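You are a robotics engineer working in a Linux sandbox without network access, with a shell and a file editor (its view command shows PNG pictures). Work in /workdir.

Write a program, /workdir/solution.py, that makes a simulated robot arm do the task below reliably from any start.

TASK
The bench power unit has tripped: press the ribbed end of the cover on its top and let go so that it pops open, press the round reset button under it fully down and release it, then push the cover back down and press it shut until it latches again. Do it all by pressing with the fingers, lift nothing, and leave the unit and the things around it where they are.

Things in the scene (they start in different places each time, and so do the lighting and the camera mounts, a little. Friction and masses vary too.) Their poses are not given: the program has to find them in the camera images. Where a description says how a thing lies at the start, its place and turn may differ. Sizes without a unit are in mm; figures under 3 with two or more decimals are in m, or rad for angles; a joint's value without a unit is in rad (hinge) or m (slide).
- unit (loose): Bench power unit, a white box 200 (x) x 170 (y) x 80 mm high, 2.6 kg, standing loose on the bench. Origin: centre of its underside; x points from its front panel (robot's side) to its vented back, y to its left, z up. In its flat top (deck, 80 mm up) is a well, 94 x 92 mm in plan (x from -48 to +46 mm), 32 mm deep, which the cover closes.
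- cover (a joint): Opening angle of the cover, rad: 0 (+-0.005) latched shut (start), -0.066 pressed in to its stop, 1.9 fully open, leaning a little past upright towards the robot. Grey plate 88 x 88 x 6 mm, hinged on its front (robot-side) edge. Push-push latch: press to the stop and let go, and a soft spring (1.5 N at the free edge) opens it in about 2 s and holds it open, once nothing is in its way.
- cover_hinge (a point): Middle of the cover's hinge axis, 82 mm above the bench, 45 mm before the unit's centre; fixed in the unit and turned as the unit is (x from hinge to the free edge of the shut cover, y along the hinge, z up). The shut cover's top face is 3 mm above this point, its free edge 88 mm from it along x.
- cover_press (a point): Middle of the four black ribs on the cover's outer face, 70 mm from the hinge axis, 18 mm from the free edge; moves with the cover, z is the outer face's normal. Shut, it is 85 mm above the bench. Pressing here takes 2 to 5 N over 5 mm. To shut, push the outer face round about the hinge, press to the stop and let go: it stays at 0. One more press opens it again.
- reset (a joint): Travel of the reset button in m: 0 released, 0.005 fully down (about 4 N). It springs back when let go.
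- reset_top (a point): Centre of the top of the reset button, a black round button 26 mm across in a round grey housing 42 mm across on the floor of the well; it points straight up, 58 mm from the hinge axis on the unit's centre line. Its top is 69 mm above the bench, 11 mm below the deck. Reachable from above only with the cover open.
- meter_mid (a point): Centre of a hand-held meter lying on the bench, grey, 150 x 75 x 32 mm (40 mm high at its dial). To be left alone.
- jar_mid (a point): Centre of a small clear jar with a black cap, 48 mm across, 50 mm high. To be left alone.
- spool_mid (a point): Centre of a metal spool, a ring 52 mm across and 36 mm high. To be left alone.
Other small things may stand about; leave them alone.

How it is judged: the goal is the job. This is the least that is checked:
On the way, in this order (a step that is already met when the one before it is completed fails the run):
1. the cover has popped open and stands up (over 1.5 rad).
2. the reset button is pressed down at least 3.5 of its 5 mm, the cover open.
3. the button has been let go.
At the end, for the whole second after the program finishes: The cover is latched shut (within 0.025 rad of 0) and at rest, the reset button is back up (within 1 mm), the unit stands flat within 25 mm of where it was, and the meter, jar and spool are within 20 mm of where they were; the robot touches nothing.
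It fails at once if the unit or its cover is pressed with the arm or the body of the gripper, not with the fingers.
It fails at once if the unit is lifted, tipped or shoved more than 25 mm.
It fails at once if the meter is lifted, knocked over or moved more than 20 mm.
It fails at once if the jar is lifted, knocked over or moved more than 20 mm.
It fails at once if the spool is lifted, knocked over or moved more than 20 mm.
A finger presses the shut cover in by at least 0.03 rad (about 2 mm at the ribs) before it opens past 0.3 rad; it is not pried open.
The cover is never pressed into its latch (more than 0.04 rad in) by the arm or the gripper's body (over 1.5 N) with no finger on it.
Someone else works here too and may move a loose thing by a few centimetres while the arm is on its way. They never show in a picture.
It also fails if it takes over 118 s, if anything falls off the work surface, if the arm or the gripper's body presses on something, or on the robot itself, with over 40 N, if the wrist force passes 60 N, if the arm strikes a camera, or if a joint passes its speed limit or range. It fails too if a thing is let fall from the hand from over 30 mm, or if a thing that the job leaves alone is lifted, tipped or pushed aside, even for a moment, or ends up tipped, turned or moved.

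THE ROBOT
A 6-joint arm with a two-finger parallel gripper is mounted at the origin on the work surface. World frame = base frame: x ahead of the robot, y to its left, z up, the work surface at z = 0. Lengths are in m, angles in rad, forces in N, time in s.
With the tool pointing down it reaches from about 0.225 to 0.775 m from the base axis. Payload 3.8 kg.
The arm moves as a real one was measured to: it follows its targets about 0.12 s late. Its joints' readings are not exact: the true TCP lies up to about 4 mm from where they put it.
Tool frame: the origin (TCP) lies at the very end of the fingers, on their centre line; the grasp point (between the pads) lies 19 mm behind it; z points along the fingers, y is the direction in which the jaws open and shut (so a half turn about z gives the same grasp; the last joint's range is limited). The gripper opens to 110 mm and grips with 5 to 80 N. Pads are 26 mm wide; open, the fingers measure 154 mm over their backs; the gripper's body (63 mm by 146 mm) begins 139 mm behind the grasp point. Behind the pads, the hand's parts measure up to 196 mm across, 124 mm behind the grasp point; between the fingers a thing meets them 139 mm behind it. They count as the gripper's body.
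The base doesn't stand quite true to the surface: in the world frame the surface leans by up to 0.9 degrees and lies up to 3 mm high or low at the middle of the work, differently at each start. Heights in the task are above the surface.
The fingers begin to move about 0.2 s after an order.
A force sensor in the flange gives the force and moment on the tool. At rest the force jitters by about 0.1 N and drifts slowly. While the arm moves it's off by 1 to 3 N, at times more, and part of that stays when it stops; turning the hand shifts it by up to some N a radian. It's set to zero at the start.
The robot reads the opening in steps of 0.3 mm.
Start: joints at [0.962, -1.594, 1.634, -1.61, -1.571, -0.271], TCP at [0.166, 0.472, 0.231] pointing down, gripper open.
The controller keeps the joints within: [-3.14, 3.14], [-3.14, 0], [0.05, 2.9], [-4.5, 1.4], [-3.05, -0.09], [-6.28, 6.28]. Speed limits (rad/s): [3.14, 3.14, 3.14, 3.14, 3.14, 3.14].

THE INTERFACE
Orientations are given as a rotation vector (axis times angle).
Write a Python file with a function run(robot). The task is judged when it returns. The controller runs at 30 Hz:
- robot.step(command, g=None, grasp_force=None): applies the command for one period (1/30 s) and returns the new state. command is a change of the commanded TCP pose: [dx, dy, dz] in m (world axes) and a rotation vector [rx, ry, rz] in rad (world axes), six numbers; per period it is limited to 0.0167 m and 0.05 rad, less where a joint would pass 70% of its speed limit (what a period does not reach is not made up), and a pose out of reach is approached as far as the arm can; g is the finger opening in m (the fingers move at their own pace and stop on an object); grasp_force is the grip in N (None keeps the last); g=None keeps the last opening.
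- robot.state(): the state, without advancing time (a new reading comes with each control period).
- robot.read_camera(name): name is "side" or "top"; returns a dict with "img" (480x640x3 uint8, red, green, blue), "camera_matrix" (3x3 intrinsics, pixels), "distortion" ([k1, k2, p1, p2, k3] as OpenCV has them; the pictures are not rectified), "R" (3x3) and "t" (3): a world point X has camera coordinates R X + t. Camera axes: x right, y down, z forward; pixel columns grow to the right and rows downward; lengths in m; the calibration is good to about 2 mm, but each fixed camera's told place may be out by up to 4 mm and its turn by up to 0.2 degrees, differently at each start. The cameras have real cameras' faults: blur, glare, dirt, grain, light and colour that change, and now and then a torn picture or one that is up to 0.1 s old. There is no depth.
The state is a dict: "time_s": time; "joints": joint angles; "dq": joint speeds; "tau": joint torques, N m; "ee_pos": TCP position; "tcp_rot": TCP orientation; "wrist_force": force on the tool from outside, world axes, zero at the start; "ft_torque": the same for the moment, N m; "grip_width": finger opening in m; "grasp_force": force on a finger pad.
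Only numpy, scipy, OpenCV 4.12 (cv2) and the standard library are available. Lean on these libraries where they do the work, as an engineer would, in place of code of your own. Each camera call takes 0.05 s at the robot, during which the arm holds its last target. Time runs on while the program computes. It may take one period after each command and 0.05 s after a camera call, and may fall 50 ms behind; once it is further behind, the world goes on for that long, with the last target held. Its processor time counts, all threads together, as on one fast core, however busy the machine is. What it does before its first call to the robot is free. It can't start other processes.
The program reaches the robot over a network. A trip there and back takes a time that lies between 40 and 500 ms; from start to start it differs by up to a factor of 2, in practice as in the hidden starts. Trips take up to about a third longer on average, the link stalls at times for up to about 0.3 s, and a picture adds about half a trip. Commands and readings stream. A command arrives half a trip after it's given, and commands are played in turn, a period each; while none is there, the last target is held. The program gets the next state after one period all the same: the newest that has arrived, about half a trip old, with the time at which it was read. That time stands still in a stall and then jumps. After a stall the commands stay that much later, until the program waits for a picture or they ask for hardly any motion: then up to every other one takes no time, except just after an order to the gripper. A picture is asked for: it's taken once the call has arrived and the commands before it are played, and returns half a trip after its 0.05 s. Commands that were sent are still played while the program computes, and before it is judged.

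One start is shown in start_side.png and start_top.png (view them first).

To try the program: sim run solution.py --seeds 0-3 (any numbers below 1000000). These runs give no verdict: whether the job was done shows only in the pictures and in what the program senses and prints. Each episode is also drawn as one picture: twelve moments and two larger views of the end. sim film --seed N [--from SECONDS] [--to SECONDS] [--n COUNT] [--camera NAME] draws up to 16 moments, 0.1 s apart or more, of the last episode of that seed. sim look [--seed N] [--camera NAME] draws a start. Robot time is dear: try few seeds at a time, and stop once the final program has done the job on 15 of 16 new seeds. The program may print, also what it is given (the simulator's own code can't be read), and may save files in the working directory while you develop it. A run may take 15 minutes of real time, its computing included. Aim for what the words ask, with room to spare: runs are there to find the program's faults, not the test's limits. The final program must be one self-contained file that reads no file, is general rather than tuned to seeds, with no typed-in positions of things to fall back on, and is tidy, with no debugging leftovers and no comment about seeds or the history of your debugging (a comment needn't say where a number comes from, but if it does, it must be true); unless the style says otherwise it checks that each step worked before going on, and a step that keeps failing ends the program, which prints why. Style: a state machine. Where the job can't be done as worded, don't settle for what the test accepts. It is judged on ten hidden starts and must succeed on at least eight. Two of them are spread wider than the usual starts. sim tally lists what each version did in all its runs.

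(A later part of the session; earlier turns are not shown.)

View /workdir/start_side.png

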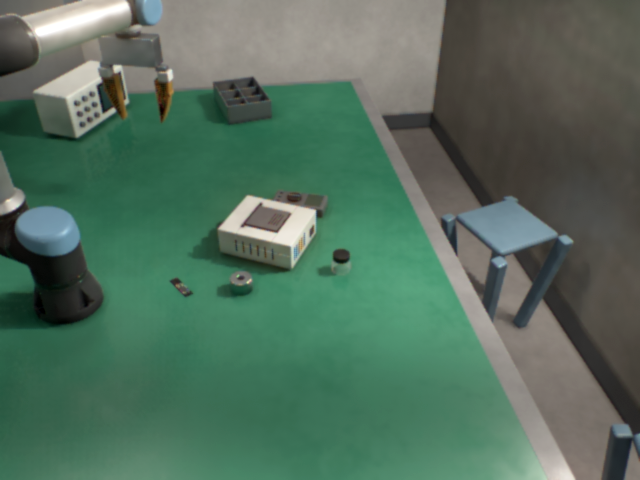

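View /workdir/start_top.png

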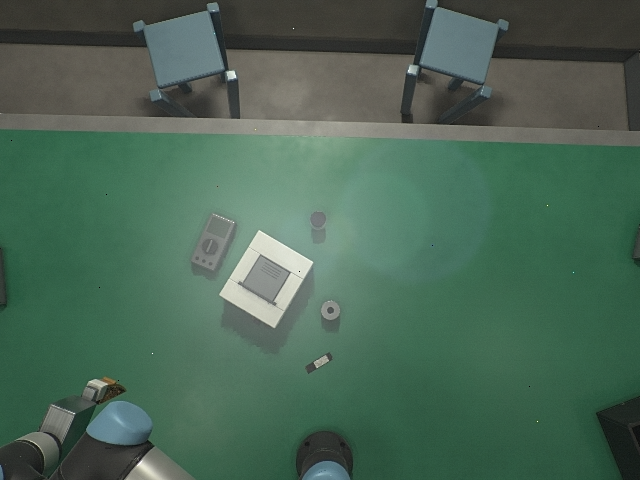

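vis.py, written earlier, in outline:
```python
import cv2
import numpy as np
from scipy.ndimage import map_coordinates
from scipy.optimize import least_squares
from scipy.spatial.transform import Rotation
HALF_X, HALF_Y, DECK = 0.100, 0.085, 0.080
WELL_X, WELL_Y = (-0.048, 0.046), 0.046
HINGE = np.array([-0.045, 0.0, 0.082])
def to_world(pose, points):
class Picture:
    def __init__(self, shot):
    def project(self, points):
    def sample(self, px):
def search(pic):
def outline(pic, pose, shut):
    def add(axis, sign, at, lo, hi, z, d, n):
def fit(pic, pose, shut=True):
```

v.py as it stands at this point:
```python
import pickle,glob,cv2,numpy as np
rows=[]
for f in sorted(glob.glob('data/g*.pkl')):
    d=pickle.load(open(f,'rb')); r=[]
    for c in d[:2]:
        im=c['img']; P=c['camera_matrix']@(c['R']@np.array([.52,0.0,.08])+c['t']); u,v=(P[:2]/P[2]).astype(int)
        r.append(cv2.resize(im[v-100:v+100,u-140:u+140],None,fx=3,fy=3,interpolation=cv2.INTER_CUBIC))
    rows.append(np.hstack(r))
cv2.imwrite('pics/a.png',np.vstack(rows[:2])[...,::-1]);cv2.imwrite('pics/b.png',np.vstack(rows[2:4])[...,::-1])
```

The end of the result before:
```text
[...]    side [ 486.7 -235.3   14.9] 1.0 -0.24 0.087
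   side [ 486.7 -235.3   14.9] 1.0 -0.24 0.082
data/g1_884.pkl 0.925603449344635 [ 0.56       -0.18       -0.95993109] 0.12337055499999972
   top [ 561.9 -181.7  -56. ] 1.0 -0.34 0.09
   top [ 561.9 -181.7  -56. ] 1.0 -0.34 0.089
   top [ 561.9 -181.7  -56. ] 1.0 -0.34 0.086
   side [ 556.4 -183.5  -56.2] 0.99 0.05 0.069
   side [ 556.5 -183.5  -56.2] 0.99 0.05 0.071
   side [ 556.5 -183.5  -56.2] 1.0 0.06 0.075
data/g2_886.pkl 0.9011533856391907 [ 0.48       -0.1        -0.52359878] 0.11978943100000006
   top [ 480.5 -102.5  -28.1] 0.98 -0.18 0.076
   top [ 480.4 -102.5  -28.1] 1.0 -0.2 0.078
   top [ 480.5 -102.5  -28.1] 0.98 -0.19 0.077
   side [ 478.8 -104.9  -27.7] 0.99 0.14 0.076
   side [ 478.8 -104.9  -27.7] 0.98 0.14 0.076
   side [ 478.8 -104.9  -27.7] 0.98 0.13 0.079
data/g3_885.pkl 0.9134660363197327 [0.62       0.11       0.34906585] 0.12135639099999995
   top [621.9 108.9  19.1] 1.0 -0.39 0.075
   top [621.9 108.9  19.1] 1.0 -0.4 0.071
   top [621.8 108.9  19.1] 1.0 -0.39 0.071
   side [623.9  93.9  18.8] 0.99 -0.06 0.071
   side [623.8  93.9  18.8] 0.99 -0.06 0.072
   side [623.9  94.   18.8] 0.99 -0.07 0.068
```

```bash
cd /workdir; cat vis.py > exp1.py; cat >> exp1.py <<'E'
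import pickle
def run(robot):
    s=robot.state(); P=[s['ee_pos'].copy()]; R=[Rotation.from_rotvec(s['tcp_rot'])]; log=[]; pics={}; tag=['']
    def step(p,r=None,g=None):
        r=R[0] if r is None else r
        s=robot.step(np.r_[p-P[0],(r*R[0].inv()).as_rotvec()],g=g); P[0]=np.array(p); R[0]=r
        log.append((tag[0],s['time_s'],*p,*s['ee_pos'],*s['wrist_force'],*s['ft_torque'])); return s
    def move(p,r=None,v=.25):
        p0=P[0].copy(); r0=R[0]; r=r0 if r is None else r; w=(r*r0.inv()).as_rotvec()
        n=int(30*max(1.57*np.linalg.norm(p-p0)/v,1.57*np.linalg.norm(w)/1.0,.2))
        for k in range(1,n+1):
            a=.5-.5*np.cos(np.pi*k/n); step(p0+a*(p-p0),Rotation.from_rotvec(a*w)*r0)
    def hold(t):
        return [step(P[0]) for _ in range(int(t*30))]
    def snap(n):
        for c in('top','side'): pics[n+'_'+c]=dict(robot.read_camera(c),state=robot.state())
    def press(lim,zmin):
        f0=np.mean([s['wrist_force'] for s in hold(1)[-8:]],0)
        while P[0][2]>zmin:
            s=step(P[0]-[0,0,.003/30])
            if s['wrist_force'][2]-f0[2]>lim: break
        hold(.8)
    step(P[0],g=0.0); snap('start')
    pic=Picture(pics['start_top']); pose=fit(pic,search(pic)[1])[0]; print(pose)
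    W=lambda *p: to_world(pose,np.array(p))
    opts=[Rotation.from_euler('z',pose[2]+k*np.pi/2)*Rotation.from_euler('x',np.pi) for k in(-1,1)]
    r=min(opts,key=lambda o:(o*R[0].inv()).magnitude())
    move(np.array([.35,0,.25]),r);move(np.array([.4,-.55,.4]),r); hold(.6); snap('near')
    move(np.array([.4,-.55,.4]),Rotation.from_euler('z',np.pi/2)*r); hold(.6); snap('near2')
    move(W(.025,0,.2),r); move(W(.025,0,.097)); hold(.5); snap('hover')
    tag[0]='open'; press(9,.07); snap('pressed')
    tag[0]='rel'; move(W(.027,0,.095),v=.1); move(W(.08,0,.15)); move(W(.08,0,.22))
    move(Rotation.from_euler('z',.75).apply(W(0,0,.23))); hold(.6); snap('isopen')
    move(W(.02,0,.22)); move(W(.013,0,.082),v=.15)
    tag[0]='btn'; press(9,.055); snap('btn')
    tag[0]='up'; move(W(.013,0,.2),v=.15); move(W(-.11,0,.2)); move(W(-.11,0,.14),v=.1); hold(.5); snap('behind')
    tag[0]='arc'
    def arc(a): return W(*(HINGE+.07*np.array([np.cos(a),0,np.sin(a)])+.003*np.array([-np.sin(a),0,np.cos(a)])+[-.005*np.sin(a),0,0]))
    move(arc(2.3),v=.05)
    for a in np.linspace(2.3,.2,150): step(arc(a))
    tag[0]='shut'; press(9,.07)
    tag[0]='end'; move(P[0]+[0,0,.03],v=.03); move(W(.025,0,.22));move(Rotation.from_euler('z',.75).apply(W(0,0,.23))); hold(.6); snap('end')
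    pickle.dump((pose,log,pics),open('data/exp1.pkl','wb'))
E
sim run exp1.py --seeds 2; python3 -c "import matplotlib; print(matplotlib.__version__)"
```

```text
seed 2: ran (75.55 s, 0.18 s of it while the program computed)
  peaks (forces smoothed over 0.04 s; joint_speed as a share of its limit): {'wrist_N': 18.14, 'joint_speed': 0.36}
  printed:
    [ 0.48045498 -0.10249694 -0.49051435]
seed 2 drawn, picture: /workdir/pics/film_5_2.png
1 run
Traceback (most recent call last):
  File "<string>", line 1, in <module>
    import matplotlib; print(matplotlib.__version__)
    ^^^^^^^^^^^^^^^^^
ModuleNotFoundError: No module named 'matplotlib'
```

```bash
cd /workdir; cat > t2.py <<'E'
from vis import *
import pickle
pose,log,pics=pickle.load(open('data/exp1.pkl','rb'))
Ri=Rotation.from_euler('z',-pose[2])
for tag,st in(('open',5),('rel',5),('btn',5),('arc',8),('shut',5),('end',5)):
    print(tag)
    L=np.array([l[1:] for l in log if l[0]==tag])
    if tag in('rel','end'): L=L[:50]
    if tag=='open':L=L[60:]
    if tag=='btn':L=L[100:]
    if tag=='shut':L=L[100:]
    for l in L[::st]:
        print('%.2f'%l[0],np.round(Ri.apply(l[1:4]-[*pose[:2],0])*1e3,2),np.round(Ri.apply(l[4:7]-[*pose[:2],0])*1e3,2),np.round(Ri.apply(l[7:10]),1),np.round(Ri.apply(l[10:13]),2))
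def crop(n,c=None):
    p=Picture(pics[n]); e=pics[n]['state']['ee_pos']
    c=e+[0,0,.05] if c else [*pose[:2],.1]
    u,v=p.project(np.array(c)).astype(int); w=70
    im=cv2.resize(np.pad(pics[n]['img'],((w,w),(w,w),(0,0)))[v:v+2*w,u:u+2*w],None,fx=3,fy=3,interpolation=cv2.INTER_CUBIC)
    q=(p.project(e)-[u-w,v-w]+.5)*3; cv2.circle(im,tuple(int(x) for x in q),2,(255,0,0),-1)
    cv2.putText(im,n,(5,20),0,.6,(255,255,0),2); return im
ims=[crop('near_side',1),crop('near2_side',1)]+[crop(n) for n in('hover_side','pressed_side','isopen_top','isopen_side','btn_side','btn_top','behind_side','hover_top','end_top','end_side')]
cv2.imwrite('pics/a.png',np.vstack([np.hstack(ims[i:i+4]) for i in(0,4,8)])[...,::-1])
E
python3 t2.py
```

View /workdir/pics/a.png

View /workdir/pics/film_5_2.png

```text
open
19.62 [25.   0.  93.9] [2.501e+01 1.000e-02 9.535e+01] [-0.3 -0.9 -0.1] [ 0.01 -0.01  0.01]
19.80 [25.   0.  93.4] [2.502e+01 1.000e-02 9.481e+01] [-0.1 -0.6  0.2] [0.01 0.   0.  ]
19.96 [25.   0.  92.9] [2.500e+01 1.000e-02 9.432e+01] [ 0.  -0.1 -0.2] [ 0.02 -0.01 -0.  ]
20.12 [25.   0.  92.4] [2.500e+01 1.000e-02 9.385e+01] [ 0.1 -0.4 -0.1] [ 0.02 -0.01  0.  ]
20.30 [25.   0.  91.9] [2.501e+01 1.000e-02 9.330e+01] [-0.1 -0.7 -0.2] [0.01 0.01 0.01]
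20.47 [25.   0.  91.4] [2.501e+01 1.000e-02 9.280e+01] [-0.1 -0.4 -0.4] [ 0.02 -0.01  0.02]
20.62 [25.   0.  90.9] [25.    0.   92.32] [-0.1 -0.6 -0.4] [ 0.02 -0.01  0.01]
20.79 [25.   0.  90.4] [2.501e+01 1.000e-02 9.182e+01] [-0.1 -0.3 -0.3] [ 0.01 -0.    0.01]
20.96 [25.   0.  89.9] [2.500e+01 1.000e-02 9.132e+01] [ 0.4 -0.7 -0. ] [ 0.02 -0.    0.01]
21.12 [25.   0.  89.4] [2.500e+01 1.000e-02 9.082e+01] [-0.  -0.4  0. ] [0.02 0.   0.01]
21.29 [25.   0.  88.9] [25.    0.   90.32] [-0.1 -0.2 -0.1] [ 0.01 -0.   -0.01]
21.46 [25.   0.  88.4] [2.500e+01 1.000e-02 8.982e+01] [ 0.1 -0.4 -0.1] [0.01 0.   0.01]
21.63 [25.   0.  87.9] [2.501e+01 1.000e-02 8.930e+01] [ 0.  -0.5  0. ] [0.02 0.01 0.01]
21.79 [25.   0.  87.4] [25.    0.   88.81] [ 0.  -0.5  0.2] [ 0.01 -0.    0.01]
21.96 [25.   0.  86.9] [2.501e+01 2.000e-02 8.834e+01] [ 0.5 -0.8  0.1] [0.02 0.   0.  ]
22.12 [25.   0.  86.4] [2.500e+01 1.000e-02 8.783e+01] [ 0.4 -0.5  0.3] [0.02 0.01 0.02]
22.29 [25.   0.  85.9] [2.500e+01 1.000e-02 8.732e+01] [ 0.2 -0.3  0.3] [0.01 0.01 0.01]
22.46 [25.   0.  85.4] [2.501e+01 1.000e-02 8.682e+01] [ 0.3 -1.   0.4] [0.02 0.02 0.02]
22.63 [25.   0.  84.9] [2.500e+01 2.000e-02 8.629e+01] [ 0.2 -0.8  0.1] [0.01 0.   0.02]
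22.79 [25.   0.  84.4] [2.500e+01 1.000e-02 8.582e+01] [ 0.2 -1.2  0.4] [0.02 0.   0.  ]
22.97 [25.   0.  83.9] [2.501e+01 1.000e-02 8.530e+01] [ 0.2 -0.9  0.2] [0.01 0.   0.01]
23.12 [25.   0.  83.4] [2.500e+01 2.000e-02 8.482e+01] [-0.1 -0.9  0.8] [ 0.03 -0.    0.02]
23.29 [25.   0.  82.9] [2.499e+01 1.000e-02 8.431e+01] [-0.  -0.8  0.7] [0.02 0.02 0.01]
23.45 [25.   0.  82.4] [2.500e+01 3.000e-02 8.385e+01] [-0.  -0.8  0.6] [ 0.02 -0.    0.01]
23.62 [25.   0.  81.9] [2.500e+01 1.000e-02 8.332e+01] [ 0.  -0.6  0.5] [0.03 0.01 0.01]
23.79 [25.   0.  81.4] [2.500e+01 1.000e-02 8.282e+01] [-0.2 -0.7  0.9] [0.03 0.   0.02]
23.97 [25.   0.  80.9] [2.500e+01 1.000e-02 8.229e+01] [-0.2 -0.9  0.5] [ 0.03 -0.    0.01]
24.13 [25.   0.  80.4] [2.502e+01 1.000e-02 8.181e+01] [ 0.1 -0.5  1.4] [0.03 0.03 0.01]
24.24 [25.   0.  79.9] [2.504e+01 2.000e-02 8.154e+01] [-0.2 -0.3  2. ] [0.02 0.1  0.  ]
24.47 [25.   0.  79.4] [2.505e+01 1.000e-02 8.087e+01] [ 0.2 -0.7  1.9] [ 0.02  0.09 -0.  ]
24.63 [25.   0.  78.9] [2.505e+01 2.000e-02 8.037e+01] [ 0.  -0.6  1.8] [0.04 0.09 0.01]
24.78 [25.   0.  78.4] [2.506e+01 2.000e-02 7.993e+01] [ 0.1 -0.6  1.9] [0.04 0.07 0.02]
24.96 [25.   0.  77.9] [2.508e+01 3.000e-02 7.942e+01] [ 0.3 -0.5  1.7] [0.06 0.08 0.01]
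25.13 [25.   0.  77.4] [2.506e+01 3.000e-02 7.889e+01] [ 0.3 -0.5  1.8] [0.04 0.07 0.02]
25.29 [25.   0.  76.9] [2.507e+01 2.000e-02 7.841e+01] [-0.  -0.4  1.1] [0.06 0.08 0.02]
25.47 [25.   0.  76.4] [2.506e+01 2.000e-02 7.788e+01] [-0.5 -0.6  1.5] [0.08 0.1  0.01]
25.62 [25.   0.  75.9] [2.506e+01 2.000e-02 7.742e+01] [-0.3 -0.6  1.6] [0.07 0.09 0.  ]
25.79 [25.   0.  75.4] [2.505e+01 4.000e-02 7.690e+01] [-0.3 -0.7  1.5] [0.07 0.1  0.01]
25.97 [25.   0.  74.9] [2.507e+01 3.000e-02 7.641e+01] [-0.4 -0.6  2.6] [0.08 0.2  0.  ]
26.13 [25.   0.  74.4] [2.509e+01 4.000e-02 7.598e+01] [-0.8 -0.4  3.8] [0.07 0.38 0.02]
26.30 [25.   0.  73.9] [2.512e+01 4.000e-02 7.556e+01] [-1.3 -0.7  5.1] [0.06 0.53 0.01]
26.46 [25.   0.  73.4] [2.515e+01 5.000e-02 7.516e+01] [-1.8 -0.9  6.2] [0.07 0.7  0.01]
26.63 [25.   0.  72.9] [2.517e+01 4.000e-02 7.471e+01] [-2.3 -1.1  7.8] [0.05 0.91 0.02]
26.79 [25.   0.  72.5] [2.52e+01 6.00e-02 7.43e+01] [-3.  -1.4  9.3] [0.05 1.09 0.03]
26.97 [25.   0.  72.5] [2.523e+01 6.000e-02 7.387e+01] [-3.7 -1.3 10.7] [0.04 1.3  0.01]
27.12 [25.   0.  72.5] [2.525e+01 7.000e-02 7.347e+01] [-4.3 -1.2 11.9] [0.04 1.47 0.03]
27.30 [25.   0.  72.5] [2.527e+01 6.000e-02 7.324e+01] [-4.5 -1.2 12.9] [0.02 1.6  0.02]
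27.47 [25.   0.  72.5] [2.525e+01 7.000e-02 7.321e+01] [-4.6 -1.3 13.1] [0.03 1.61 0.02]
rel
28.35 [25.05  0.   73.05] [2.526e+01 6.000e-02 7.322e+01] [-4.5 -1.2 13. ] [0.02 1.61 0.02]
28.52 [26.31  0.   87.23] [2.526e+01 6.000e-02 7.321e+01] [-4.6 -1.3 13. ] [0.02 1.6  0.  ]
28.69 [27.66  0.   95.69] [2.520e+01 6.000e-02 7.464e+01] [-2.1 -0.6  6.6] [0.05 1.02 0.01]
28.84 [ 47.6    0.   116.38] [2.609e+01 1.000e-02 8.524e+01] [ 0.2 -0.1  0.7] [0.02 0.06 0.02]
29.02 [ 74.22  -0.   144.  ] [2.846e+01 3.000e-02 9.587e+01] [-1.5 -0.5 -1.3] [0.03 0.33 0.01]
29.19 [ 80.    -0.   154.01] [4.7790e+01 4.0000e-02 1.1652e+02] [-0.  -1.3  0.6] [0.03 0.06 0.  ]
29.35 [ 80.    -0.   189.22] [ 7.1710e+01 -3.0000e-02  1.4115e+02] [ 1.5 -0.7  1.9] [ 0.03 -0.21  0.01]
29.52 [ 80.    -0.   218.98] [ 7.9190e+01 -5.0000e-02  1.5438e+02] [ 0.6  0.1 -1.8] [ 0.03 -0.04  0.02]
29.68 [ 78.01   1.9  220.07] [ 80.08  -0.   186.34] [-0.9 -0.4  0.2] [ 0.01 -0.01  0.01]
29.85 [ 70.02   9.51 220.33] [8.0500e+01 6.0000e-02 2.1543e+02] [ 0.  -0.9  1.1] [ 0.02 -0.02  0.02]
btn
40.60 [13.   0.  74.9] [1.299e+01 2.000e-02 7.593e+01] [-0.  -0.6 -0.2] [ 0.03 -0.01  0.  ]
40.77 [13.   0.  74.4] [1.300e+01 1.000e-02 7.549e+01] [-0.3 -0.6 -0. ] [0.01 0.   0.01]
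40.92 [13.   0.  73.9] [1.300e+01 1.000e-02 7.501e+01] [-0.1 -0.2 -0.1] [ 0.02 -0.01  0.01]
41.10 [13.   0.  73.4] [1.30e+01 2.00e-02 7.45e+01] [-0.3 -0.8 -0.2] [ 0.   -0.    0.01]
41.26 [13.   0.  72.9] [1.299e+01 1.000e-02 7.401e+01] [ 0.3 -0.5  0.2] [0.01 0.   0.  ]
41.42 [13.   0.  72.4] [1.300e+01 1.000e-02 7.352e+01] [ 0.2 -0.7 -0.4] [0.   0.01 0.01]
41.59 [13.   0.  71.9] [1.300e+01 2.000e-02 7.303e+01] [ 0.2 -0.6 -0.3] [ 0.03 -0.    0.01]
41.77 [13.   0.  71.4] [1.301e+01 1.000e-02 7.250e+01] [-0.3 -0.8 -0.2] [0.02 0.01 0.01]
41.92 [13.   0.  70.9] [1.301e+01 1.000e-02 7.202e+01] [-0.2 -0.4 -0.1] [ 0.02 -0.01  0.03]
42.09 [13.   0.  70.4] [1.300e+01 1.000e-02 7.152e+01] [-0.2 -0.5 -0. ] [ 0.03 -0.    0.  ]
42.26 [13.   0.  69.9] [13.01  0.   71.03] [ 0.  -0.7  0.3] [ 0.02 -0.    0.01]
42.42 [13.   0.  69.4] [1.300e+01 1.000e-02 7.053e+01] [-0.  -0.4  0.3] [0.01 0.   0.01]
42.59 [13.   0.  68.9] [1.300e+01 2.000e-02 7.003e+01] [ 0.2 -0.6  0.7] [0.01 0.   0.01]
42.77 [13.   0.  68.4] [13.  -0.  69.5] [ 0.1 -0.5  0.4] [0.03 0.01 0.01]
42.92 [13.   0.  67.9] [1.300e+01 1.000e-02 6.903e+01] [-0.1 -0.7  0.5] [0.02 0.   0.02]
43.09 [13.   0.  67.4] [1.300e+01 1.000e-02 6.853e+01] [-0.  -1.   0.5] [ 0.02 -0.    0.01]
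43.27 [13.   0.  66.9] [1.300e+01 1.000e-02 6.799e+01] [-0.  -0.6  0.2] [ 0.02 -0.    0.02]
43.42 [13.   0.  66.4] [1.299e+01 1.000e-02 6.754e+01] [ 0.1 -0.3  0.2] [0.02 0.01 0.01]
43.60 [13.   0.  65.9] [1.300e+01 2.000e-02 6.699e+01] [ 0.1 -0.5  0.4] [ 0.02  0.   -0.  ]
43.76 [13.   0.  65.4] [1.300e+01 1.000e-02 6.652e+01] [ 0.3 -0.5  0.6] [0.02 0.   0.01]
43.92 [13.   0.  64.9] [1.300e+01 1.000e-02 6.602e+01] [ 0.1 -0.4  0.3] [0.01 0.01 0.  ]
44.10 [13.   0.  64.4] [1.305e+01 1.000e-02 6.558e+01] [ 0.1 -0.5  1.4] [0.02 0.11 0.01]
44.27 [13.   0.  63.9] [1.305e+01 1.000e-02 6.508e+01] [-0.3 -0.5  1.5] [0.03 0.13 0.  ]
44.42 [13.   0.  63.4] [1.305e+01 2.000e-02 6.461e+01] [-0.6 -0.3  1.8] [0.02 0.16 0.01]
44.59 [13.   0.  62.9] [1.306e+01 1.000e-02 6.414e+01] [-0.5 -0.4  2.3] [0.03 0.19 0.01]
44.76 [13.   0.  62.4] [1.306e+01 2.000e-02 6.364e+01] [-0.5 -0.3  2.6] [0.04 0.22 0.01]
44.92 [13.   0.  61.9] [1.307e+01 2.000e-02 6.316e+01] [-0.9 -0.7  2.8] [0.03 0.25 0.01]
45.09 [13.   0.  61.4] [1.308e+01 3.000e-02 6.267e+01] [-0.9 -0.3  3.2] [0.04 0.27 0.01]
45.26 [13.   0.  60.9] [1.308e+01 3.000e-02 6.219e+01] [-1.2 -0.7  3.4] [0.05 0.31 0.01]
45.42 [13.   0.  60.4] [1.309e+01 2.000e-02 6.170e+01] [-1.  -0.3  3.4] [0.03 0.34 0.  ]
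45.60 [13.   0.  59.9] [1.310e+01 3.000e-02 6.119e+01] [-1.  -0.6  3.4] [ 0.06  0.37 -0.  ]
45.76 [13.   0.  59.4] [1.311e+01 4.000e-02 6.073e+01] [-1.1 -0.3  3.8] [0.07 0.39 0.01]
45.93 [13.   0.  58.9] [1.315e+01 6.000e-02 6.029e+01] [-2.  -0.3  6.3] [0.04 0.64 0.01]
46.10 [13.   0.  58.4] [1.325e+01 4.000e-02 5.998e+01] [-3.1 -0.3  9.8] [0.02 1.04 0.  ]
46.26 [13.   0.  58.4] [1.336e+01 4.000e-02 5.970e+01] [-3.9 -0.7 13.2] [-0.02  1.43 -0.  ]
46.42 [13.   0.  58.4] [1.343e+01 5.000e-02 5.942e+01] [-5.4 -0.5 16.5] [-0.05  1.84 -0.01]
46.60 [13.   0.  58.4] [1.345e+01 5.000e-02 5.936e+01] [-5.5 -0.3 17.1] [-0.04  1.96 -0.  ]
46.77 [13.   0.  58.4] [1.345e+01 5.000e-02 5.936e+01] [-5.5 -0.5 17.1] [-0.05  1.98 -0.02]
arc
52.10 [-109.82   -0.    139.89] [-1.1e+02  1.0e-02  1.4e+02] [-0.1 -0.1 -0.1] [0.02 0.   0.  ]
52.37 [-100.28    0.    133.88] [-1.0994e+02  1.0000e-02  1.3999e+02] [-0.5 -0.1 -0.1] [0.01 0.02 0.  ]
52.63 [-95.58  -0.   134.22] [-1.0315e+02  1.0000e-02  1.3576e+02] [-0.6 -0.6  0.2] [ 0.02 -0.01  0.01]
52.91 [-89.74   0.   139.15] [-9.6850e+01  1.0000e-02  1.3329e+02] [-0.4 -0.6  0.1] [0.01 0.21 0.01]
53.17 [-83.33   0.   143.34] [-9.1410e+01  1.0000e-02  1.3786e+02] [-0.8 -0.3 -0.1] [0.01 0.18 0.01]
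53.44 [-76.43  -0.   146.76] [-8.4940e+01  1.0000e-02  1.4238e+02] [-0.8 -0.1 -0.6] [0.01 0.18 0.01]
53.70 [-69.14   0.   149.36] [-7.8380e+01  1.0000e-02  1.4588e+02] [-0.6 -0.5  0.2] [0.02 0.2  0.01]
53.97 [-61.54   0.   151.1 ] [-7.119e+01  1.000e-02  1.487e+02] [-0.7 -0.7  0.1] [0.01 0.2  0.01]
54.23 [-53.73  -0.   151.96] [-6.3670e+01  3.0000e-02  1.5067e+02] [-1.3 -0.6 -0.7] [ 0.01  0.2  -0.  ]
54.50 [-45.81  -0.   151.94] [-5.5910e+01  2.0000e-02  1.5176e+02] [-1.2 -0.5 -0.2] [0.03 0.22 0.  ]
54.77 [-37.88  -0.   151.03] [-4.7770e+01  1.0000e-02  1.5197e+02] [-1.7 -0.7 -0.6] [0.03 0.22 0.01]
55.04 [-30.03  -0.   149.24] [-3.9820e+01  1.0000e-02  1.5128e+02] [-0.9 -0.3 -0.6] [0.02 0.24 0.01]
55.30 [-22.38   0.   146.59] [-3.2220e+01  3.0000e-02  1.4974e+02] [-2.  -0.1  0.4] [0.03 0.25 0.01]
55.58 [-15.02   0.   143.13] [-2.4280e+01  3.0000e-02  1.4724e+02] [-0.  -0.3 -0.6] [0.02 0.27 0.  ]
55.83 [ -8.04   0.   138.89] [-1.7090e+01  3.0000e-02  1.4406e+02] [-0.8  0.4  1.1] [0.04 0.36 0.01]
56.11 [ -1.52   0.   133.93] [-9.780e+00  3.000e-02  1.399e+02] [-0.8 -0.6  0.5] [0.05 0.37 0.01]
56.37 [  4.44   0.   128.31] [-3.3500e+00  3.0000e-02  1.3526e+02] [-0.7 -0.6  0.4] [0.05 0.35 0.01]
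56.63 [  9.77   0.   122.1 ] [2.7800e+00 4.0000e-02 1.2984e+02] [-1.3 -0.1  0.2] [0.03 0.36 0.01]
56.91 [ 14.41   0.   115.38] [8.4500e+00 3.0000e-02 1.2358e+02] [-0.5  0.1 -0.1] [0.03 0.35 0.02]
57.17 [ 18.3    0.   108.23] [1.328e+01 4.000e-02 1.170e+02] [-0.9 -0.9  0.3] [0.05 0.34 0.01]
57.43 [ 21.38   0.   100.76] [1.7240e+01 4.0000e-02 1.1019e+02] [-1.3 -0.1  0.6] [0.05 0.33 0.01]
shut
60.88 [22.02 -0.   91.75] [2.217e+01 1.000e-02 9.291e+01] [ 0.3 -0.6  1.4] [ 0.04 -0.17  0.01]
61.03 [22.02 -0.   91.25] [2.217e+01 1.000e-02 9.243e+01] [ 0.2 -0.6  1.2] [ 0.04 -0.18  0.01]
61.20 [22.02 -0.   90.75] [2.217e+01 1.000e-02 9.194e+01] [ 0.6 -0.8  1.3] [ 0.02 -0.17  0.01]
61.37 [22.02 -0.   90.25] [22.18  0.   91.44] [ 0.6 -0.8  1.4] [ 0.05 -0.18  0.  ]
61.54 [22.02 -0.   89.75] [2.217e+01 2.000e-02 9.091e+01] [ 0.8 -0.9  1.6] [ 0.04 -0.19  0.01]
61.70 [22.02 -0.   89.25] [2.218e+01 1.000e-02 9.045e+01] [ 0.6 -0.7  1.3] [ 0.03 -0.19  0.01]
61.87 [22.02 -0.   88.75] [2.218e+01 1.000e-02 8.994e+01] [ 0.4 -0.5  1.6] [ 0.05 -0.19  0.01]
62.04 [22.02 -0.   88.25] [2.217e+01 1.000e-02 8.941e+01] [ 0.7 -0.5  1.2] [ 0.04 -0.21 -0.  ]
62.21 [22.02 -0.   87.75] [2.219e+01 1.000e-02 8.892e+01] [ 0.6 -0.3  1.3] [ 0.04 -0.2   0.  ]
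62.38 [22.02 -0.   87.25] [2.218e+01 1.000e-02 8.841e+01] [ 0.6 -0.2  1.4] [ 0.03 -0.2   0.01]
62.54 [22.02 -0.   86.75] [2.218e+01 1.000e-02 8.791e+01] [ 0.8 -0.2  1.5] [ 0.03 -0.21  0.01]
62.70 [22.02 -0.   86.25] [2.219e+01 2.000e-02 8.744e+01] [ 0.7 -0.8  1.4] [ 0.04 -0.2   0.01]
62.88 [22.02 -0.   85.75] [2.218e+01 1.000e-02 8.690e+01] [ 1.  -0.3  1.3] [ 0.05 -0.21  0.01]
63.03 [22.02 -0.   85.25] [2.219e+01 1.000e-02 8.644e+01] [ 0.9 -0.   1.2] [ 0.04 -0.21  0.  ]
63.20 [22.02 -0.   84.75] [2.219e+01 2.000e-02 8.595e+01] [ 0.6 -0.4  1.5] [ 0.05 -0.22  0.  ]
63.38 [22.02 -0.   84.25] [2.219e+01 1.000e-02 8.543e+01] [ 1.1 -0.   1.4] [ 0.05 -0.22  0.  ]
63.54 [22.02 -0.   83.75] [2.219e+01 2.000e-02 8.492e+01] [ 1.4 -0.1  1.6] [ 0.06 -0.22 -0.01]
63.70 [22.02 -0.   83.25] [2.221e+01 2.000e-02 8.445e+01] [ 1.4 -0.2  1.7] [ 0.04 -0.23  0.01]
63.88 [22.02 -0.   82.75] [2.220e+01 2.000e-02 8.393e+01] [ 1.1 -0.5  1.6] [ 0.05 -0.22  0.01]
64.04 [22.02 -0.   82.25] [2.221e+01 1.000e-02 8.343e+01] [ 1.1 -0.6  1.3] [ 0.06 -0.24  0.01]
64.20 [22.02 -0.   81.75] [2.221e+01 2.000e-02 8.297e+01] [ 0.7 -0.4  1.4] [ 0.05 -0.25  0.01]
64.37 [22.02 -0.   81.25] [2.221e+01 2.000e-02 8.246e+01] [ 0.9 -0.4  1.4] [ 0.06 -0.25  0.  ]
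64.54 [22.02 -0.   80.75] [2.221e+01 2.000e-02 8.194e+01] [ 1.1 -0.7  1.3] [ 0.06 -0.27  0.01]
64.70 [22.02 -0.   80.25] [2.220e+01 2.000e-02 8.145e+01] [ 1.2 -0.3  1.4] [ 0.06 -0.24  0.01]
64.88 [22.02 -0.   79.75] [2.221e+01 1.000e-02 8.093e+01] [ 1.2 -0.4  1.8] [ 0.07 -0.25  0.  ]
65.03 [22.02 -0.   79.25] [2.221e+01 2.000e-02 8.046e+01] [ 0.9 -0.5  1.5] [ 0.07 -0.26  0.  ]
65.21 [22.02 -0.   78.75] [2.222e+01 2.000e-02 7.994e+01] [ 0.8 -0.1  1.4] [ 0.07 -0.26  0.  ]
65.37 [22.02 -0.   78.25] [2.222e+01 3.000e-02 7.946e+01] [ 0.7 -0.3  1.3] [ 0.07 -0.27  0.01]
65.54 [22.02 -0.   77.75] [2.221e+01 3.000e-02 7.893e+01] [ 0.7 -0.5  1.3] [ 0.08 -0.26  0.01]
65.70 [22.02 -0.   77.25] [2.221e+01 3.000e-02 7.846e+01] [ 0.6 -0.4  1.1] [ 0.09 -0.27  0.01]
65.86 [22.02 -0.   76.75] [2.221e+01 2.000e-02 7.798e+01] [ 0.7 -0.3  1.1] [ 0.09 -0.26  0.  ]
66.04 [22.02 -0.   76.25] [2.220e+01 3.000e-02 7.742e+01] [ 0.9 -0.1  0.7] [ 0.09 -0.23 -0.  ]
66.20 [22.02 -0.   75.75] [2.219e+01 3.000e-02 7.694e+01] [0.6 0.  0.9] [ 0.1  -0.23  0.  ]
66.37 [22.02 -0.   75.25] [2.223e+01 4.000e-02 7.650e+01] [ 0.3 -0.   2.2] [ 0.11 -0.11  0.  ]
66.53 [22.02 -0.   74.75] [2.227e+01 4.000e-02 7.609e+01] [-0.   0.   3.8] [0.11 0.06 0.  ]
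66.71 [22.02 -0.   74.25] [2.229e+01 5.000e-02 7.563e+01] [-0.6 -0.2  5.3] [0.1  0.24 0.01]
66.88 [22.02 -0.   73.75] [2.231e+01 5.000e-02 7.521e+01] [-1.5 -0.4  6.7] [0.08 0.42 0.01]
67.03 [22.02 -0.   73.25] [2.236e+01 5.000e-02 7.483e+01] [-2.  -0.   8.3] [0.08 0.61 0.  ]
67.20 [22.02 -0.   72.75] [2.238e+01 5.000e-02 7.440e+01] [-2.6 -0.3  9.5] [0.06 0.78 0.02]
67.37 [22.02 -0.   72.55] [2.239e+01 7.000e-02 7.398e+01] [-3.   0.1 11.1] [ 0.06  1.03 -0.  ]
67.54 [22.02 -0.   72.55] [2.243e+01 6.000e-02 7.354e+01] [-3.8 -0.3 12.6] [0.06 1.25 0.02]
67.71 [22.02 -0.   72.55] [2.243e+01 7.000e-02 7.338e+01] [-3.9 -0.4 13.2] [0.05 1.31 0.01]
67.88 [22.02 -0.   72.55] [2.244e+01 6.000e-02 7.339e+01] [-4.  -0.1 13.2] [0.04 1.33 0.01]
68.03 [22.02 -0.   72.55] [2.244e+01 7.000e-02 7.338e+01] [-4.2 -0.3 13.2] [0.05 1.33 0.01]
end
68.09 [22.02 -0.   72.58] [2.244e+01 7.000e-02 7.338e+01] [-4.  -0.2 13.4] [0.04 1.32 0.01]
68.27 [22.02 -0.   73.74] [2.244e+01 6.000e-02 7.338e+01] [-4.  -0.4 13.4] [0.05 1.33 0.  ]
68.44 [22.02 -0.   76.42] [2.244e+01 6.000e-02 7.347e+01] [-4.1 -0.  12.7] [0.05 1.25 0.  ]
68.61 [22.02 -0.   80.34] [2.237e+01 6.000e-02 7.449e+01] [-2.5 -0.2  8.7] [ 0.07  0.8  -0.01]
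68.78 [22.02 -0.   85.05] [2.222e+01 5.000e-02 7.675e+01] [-0.1 -0.2  1.1] [ 0.08 -0.09  0.02]
68.93 [22.02 -0.   90.04] [2.215e+01 2.000e-02 8.020e+01] [ 0.3 -0.4  0.9] [ 0.05 -0.19  0.02]
69.10 [22.02 -0.   94.76] [22.01 -0.   84.71] [ 0.1 -0.4 -0.1] [ 0.01 -0.01  0.01]
69.28 [22.02 -0.   98.67] [22.02  0.   89.9 ] [-0.1 -0.4  0.4] [ 0.01 -0.01  0.  ]
69.44 [ 22.02  -0.   101.36] [2.203e+01 1.000e-02 9.460e+01] [-0.7  0.5 -0.7] [ 0.01 -0.01  0.01]
69.59 [ 22.02  -0.   102.51] [2.203e+01 1.000e-02 9.816e+01] [-0.  -0.5 -0.4] [ 0.02 -0.02  0.01]
```

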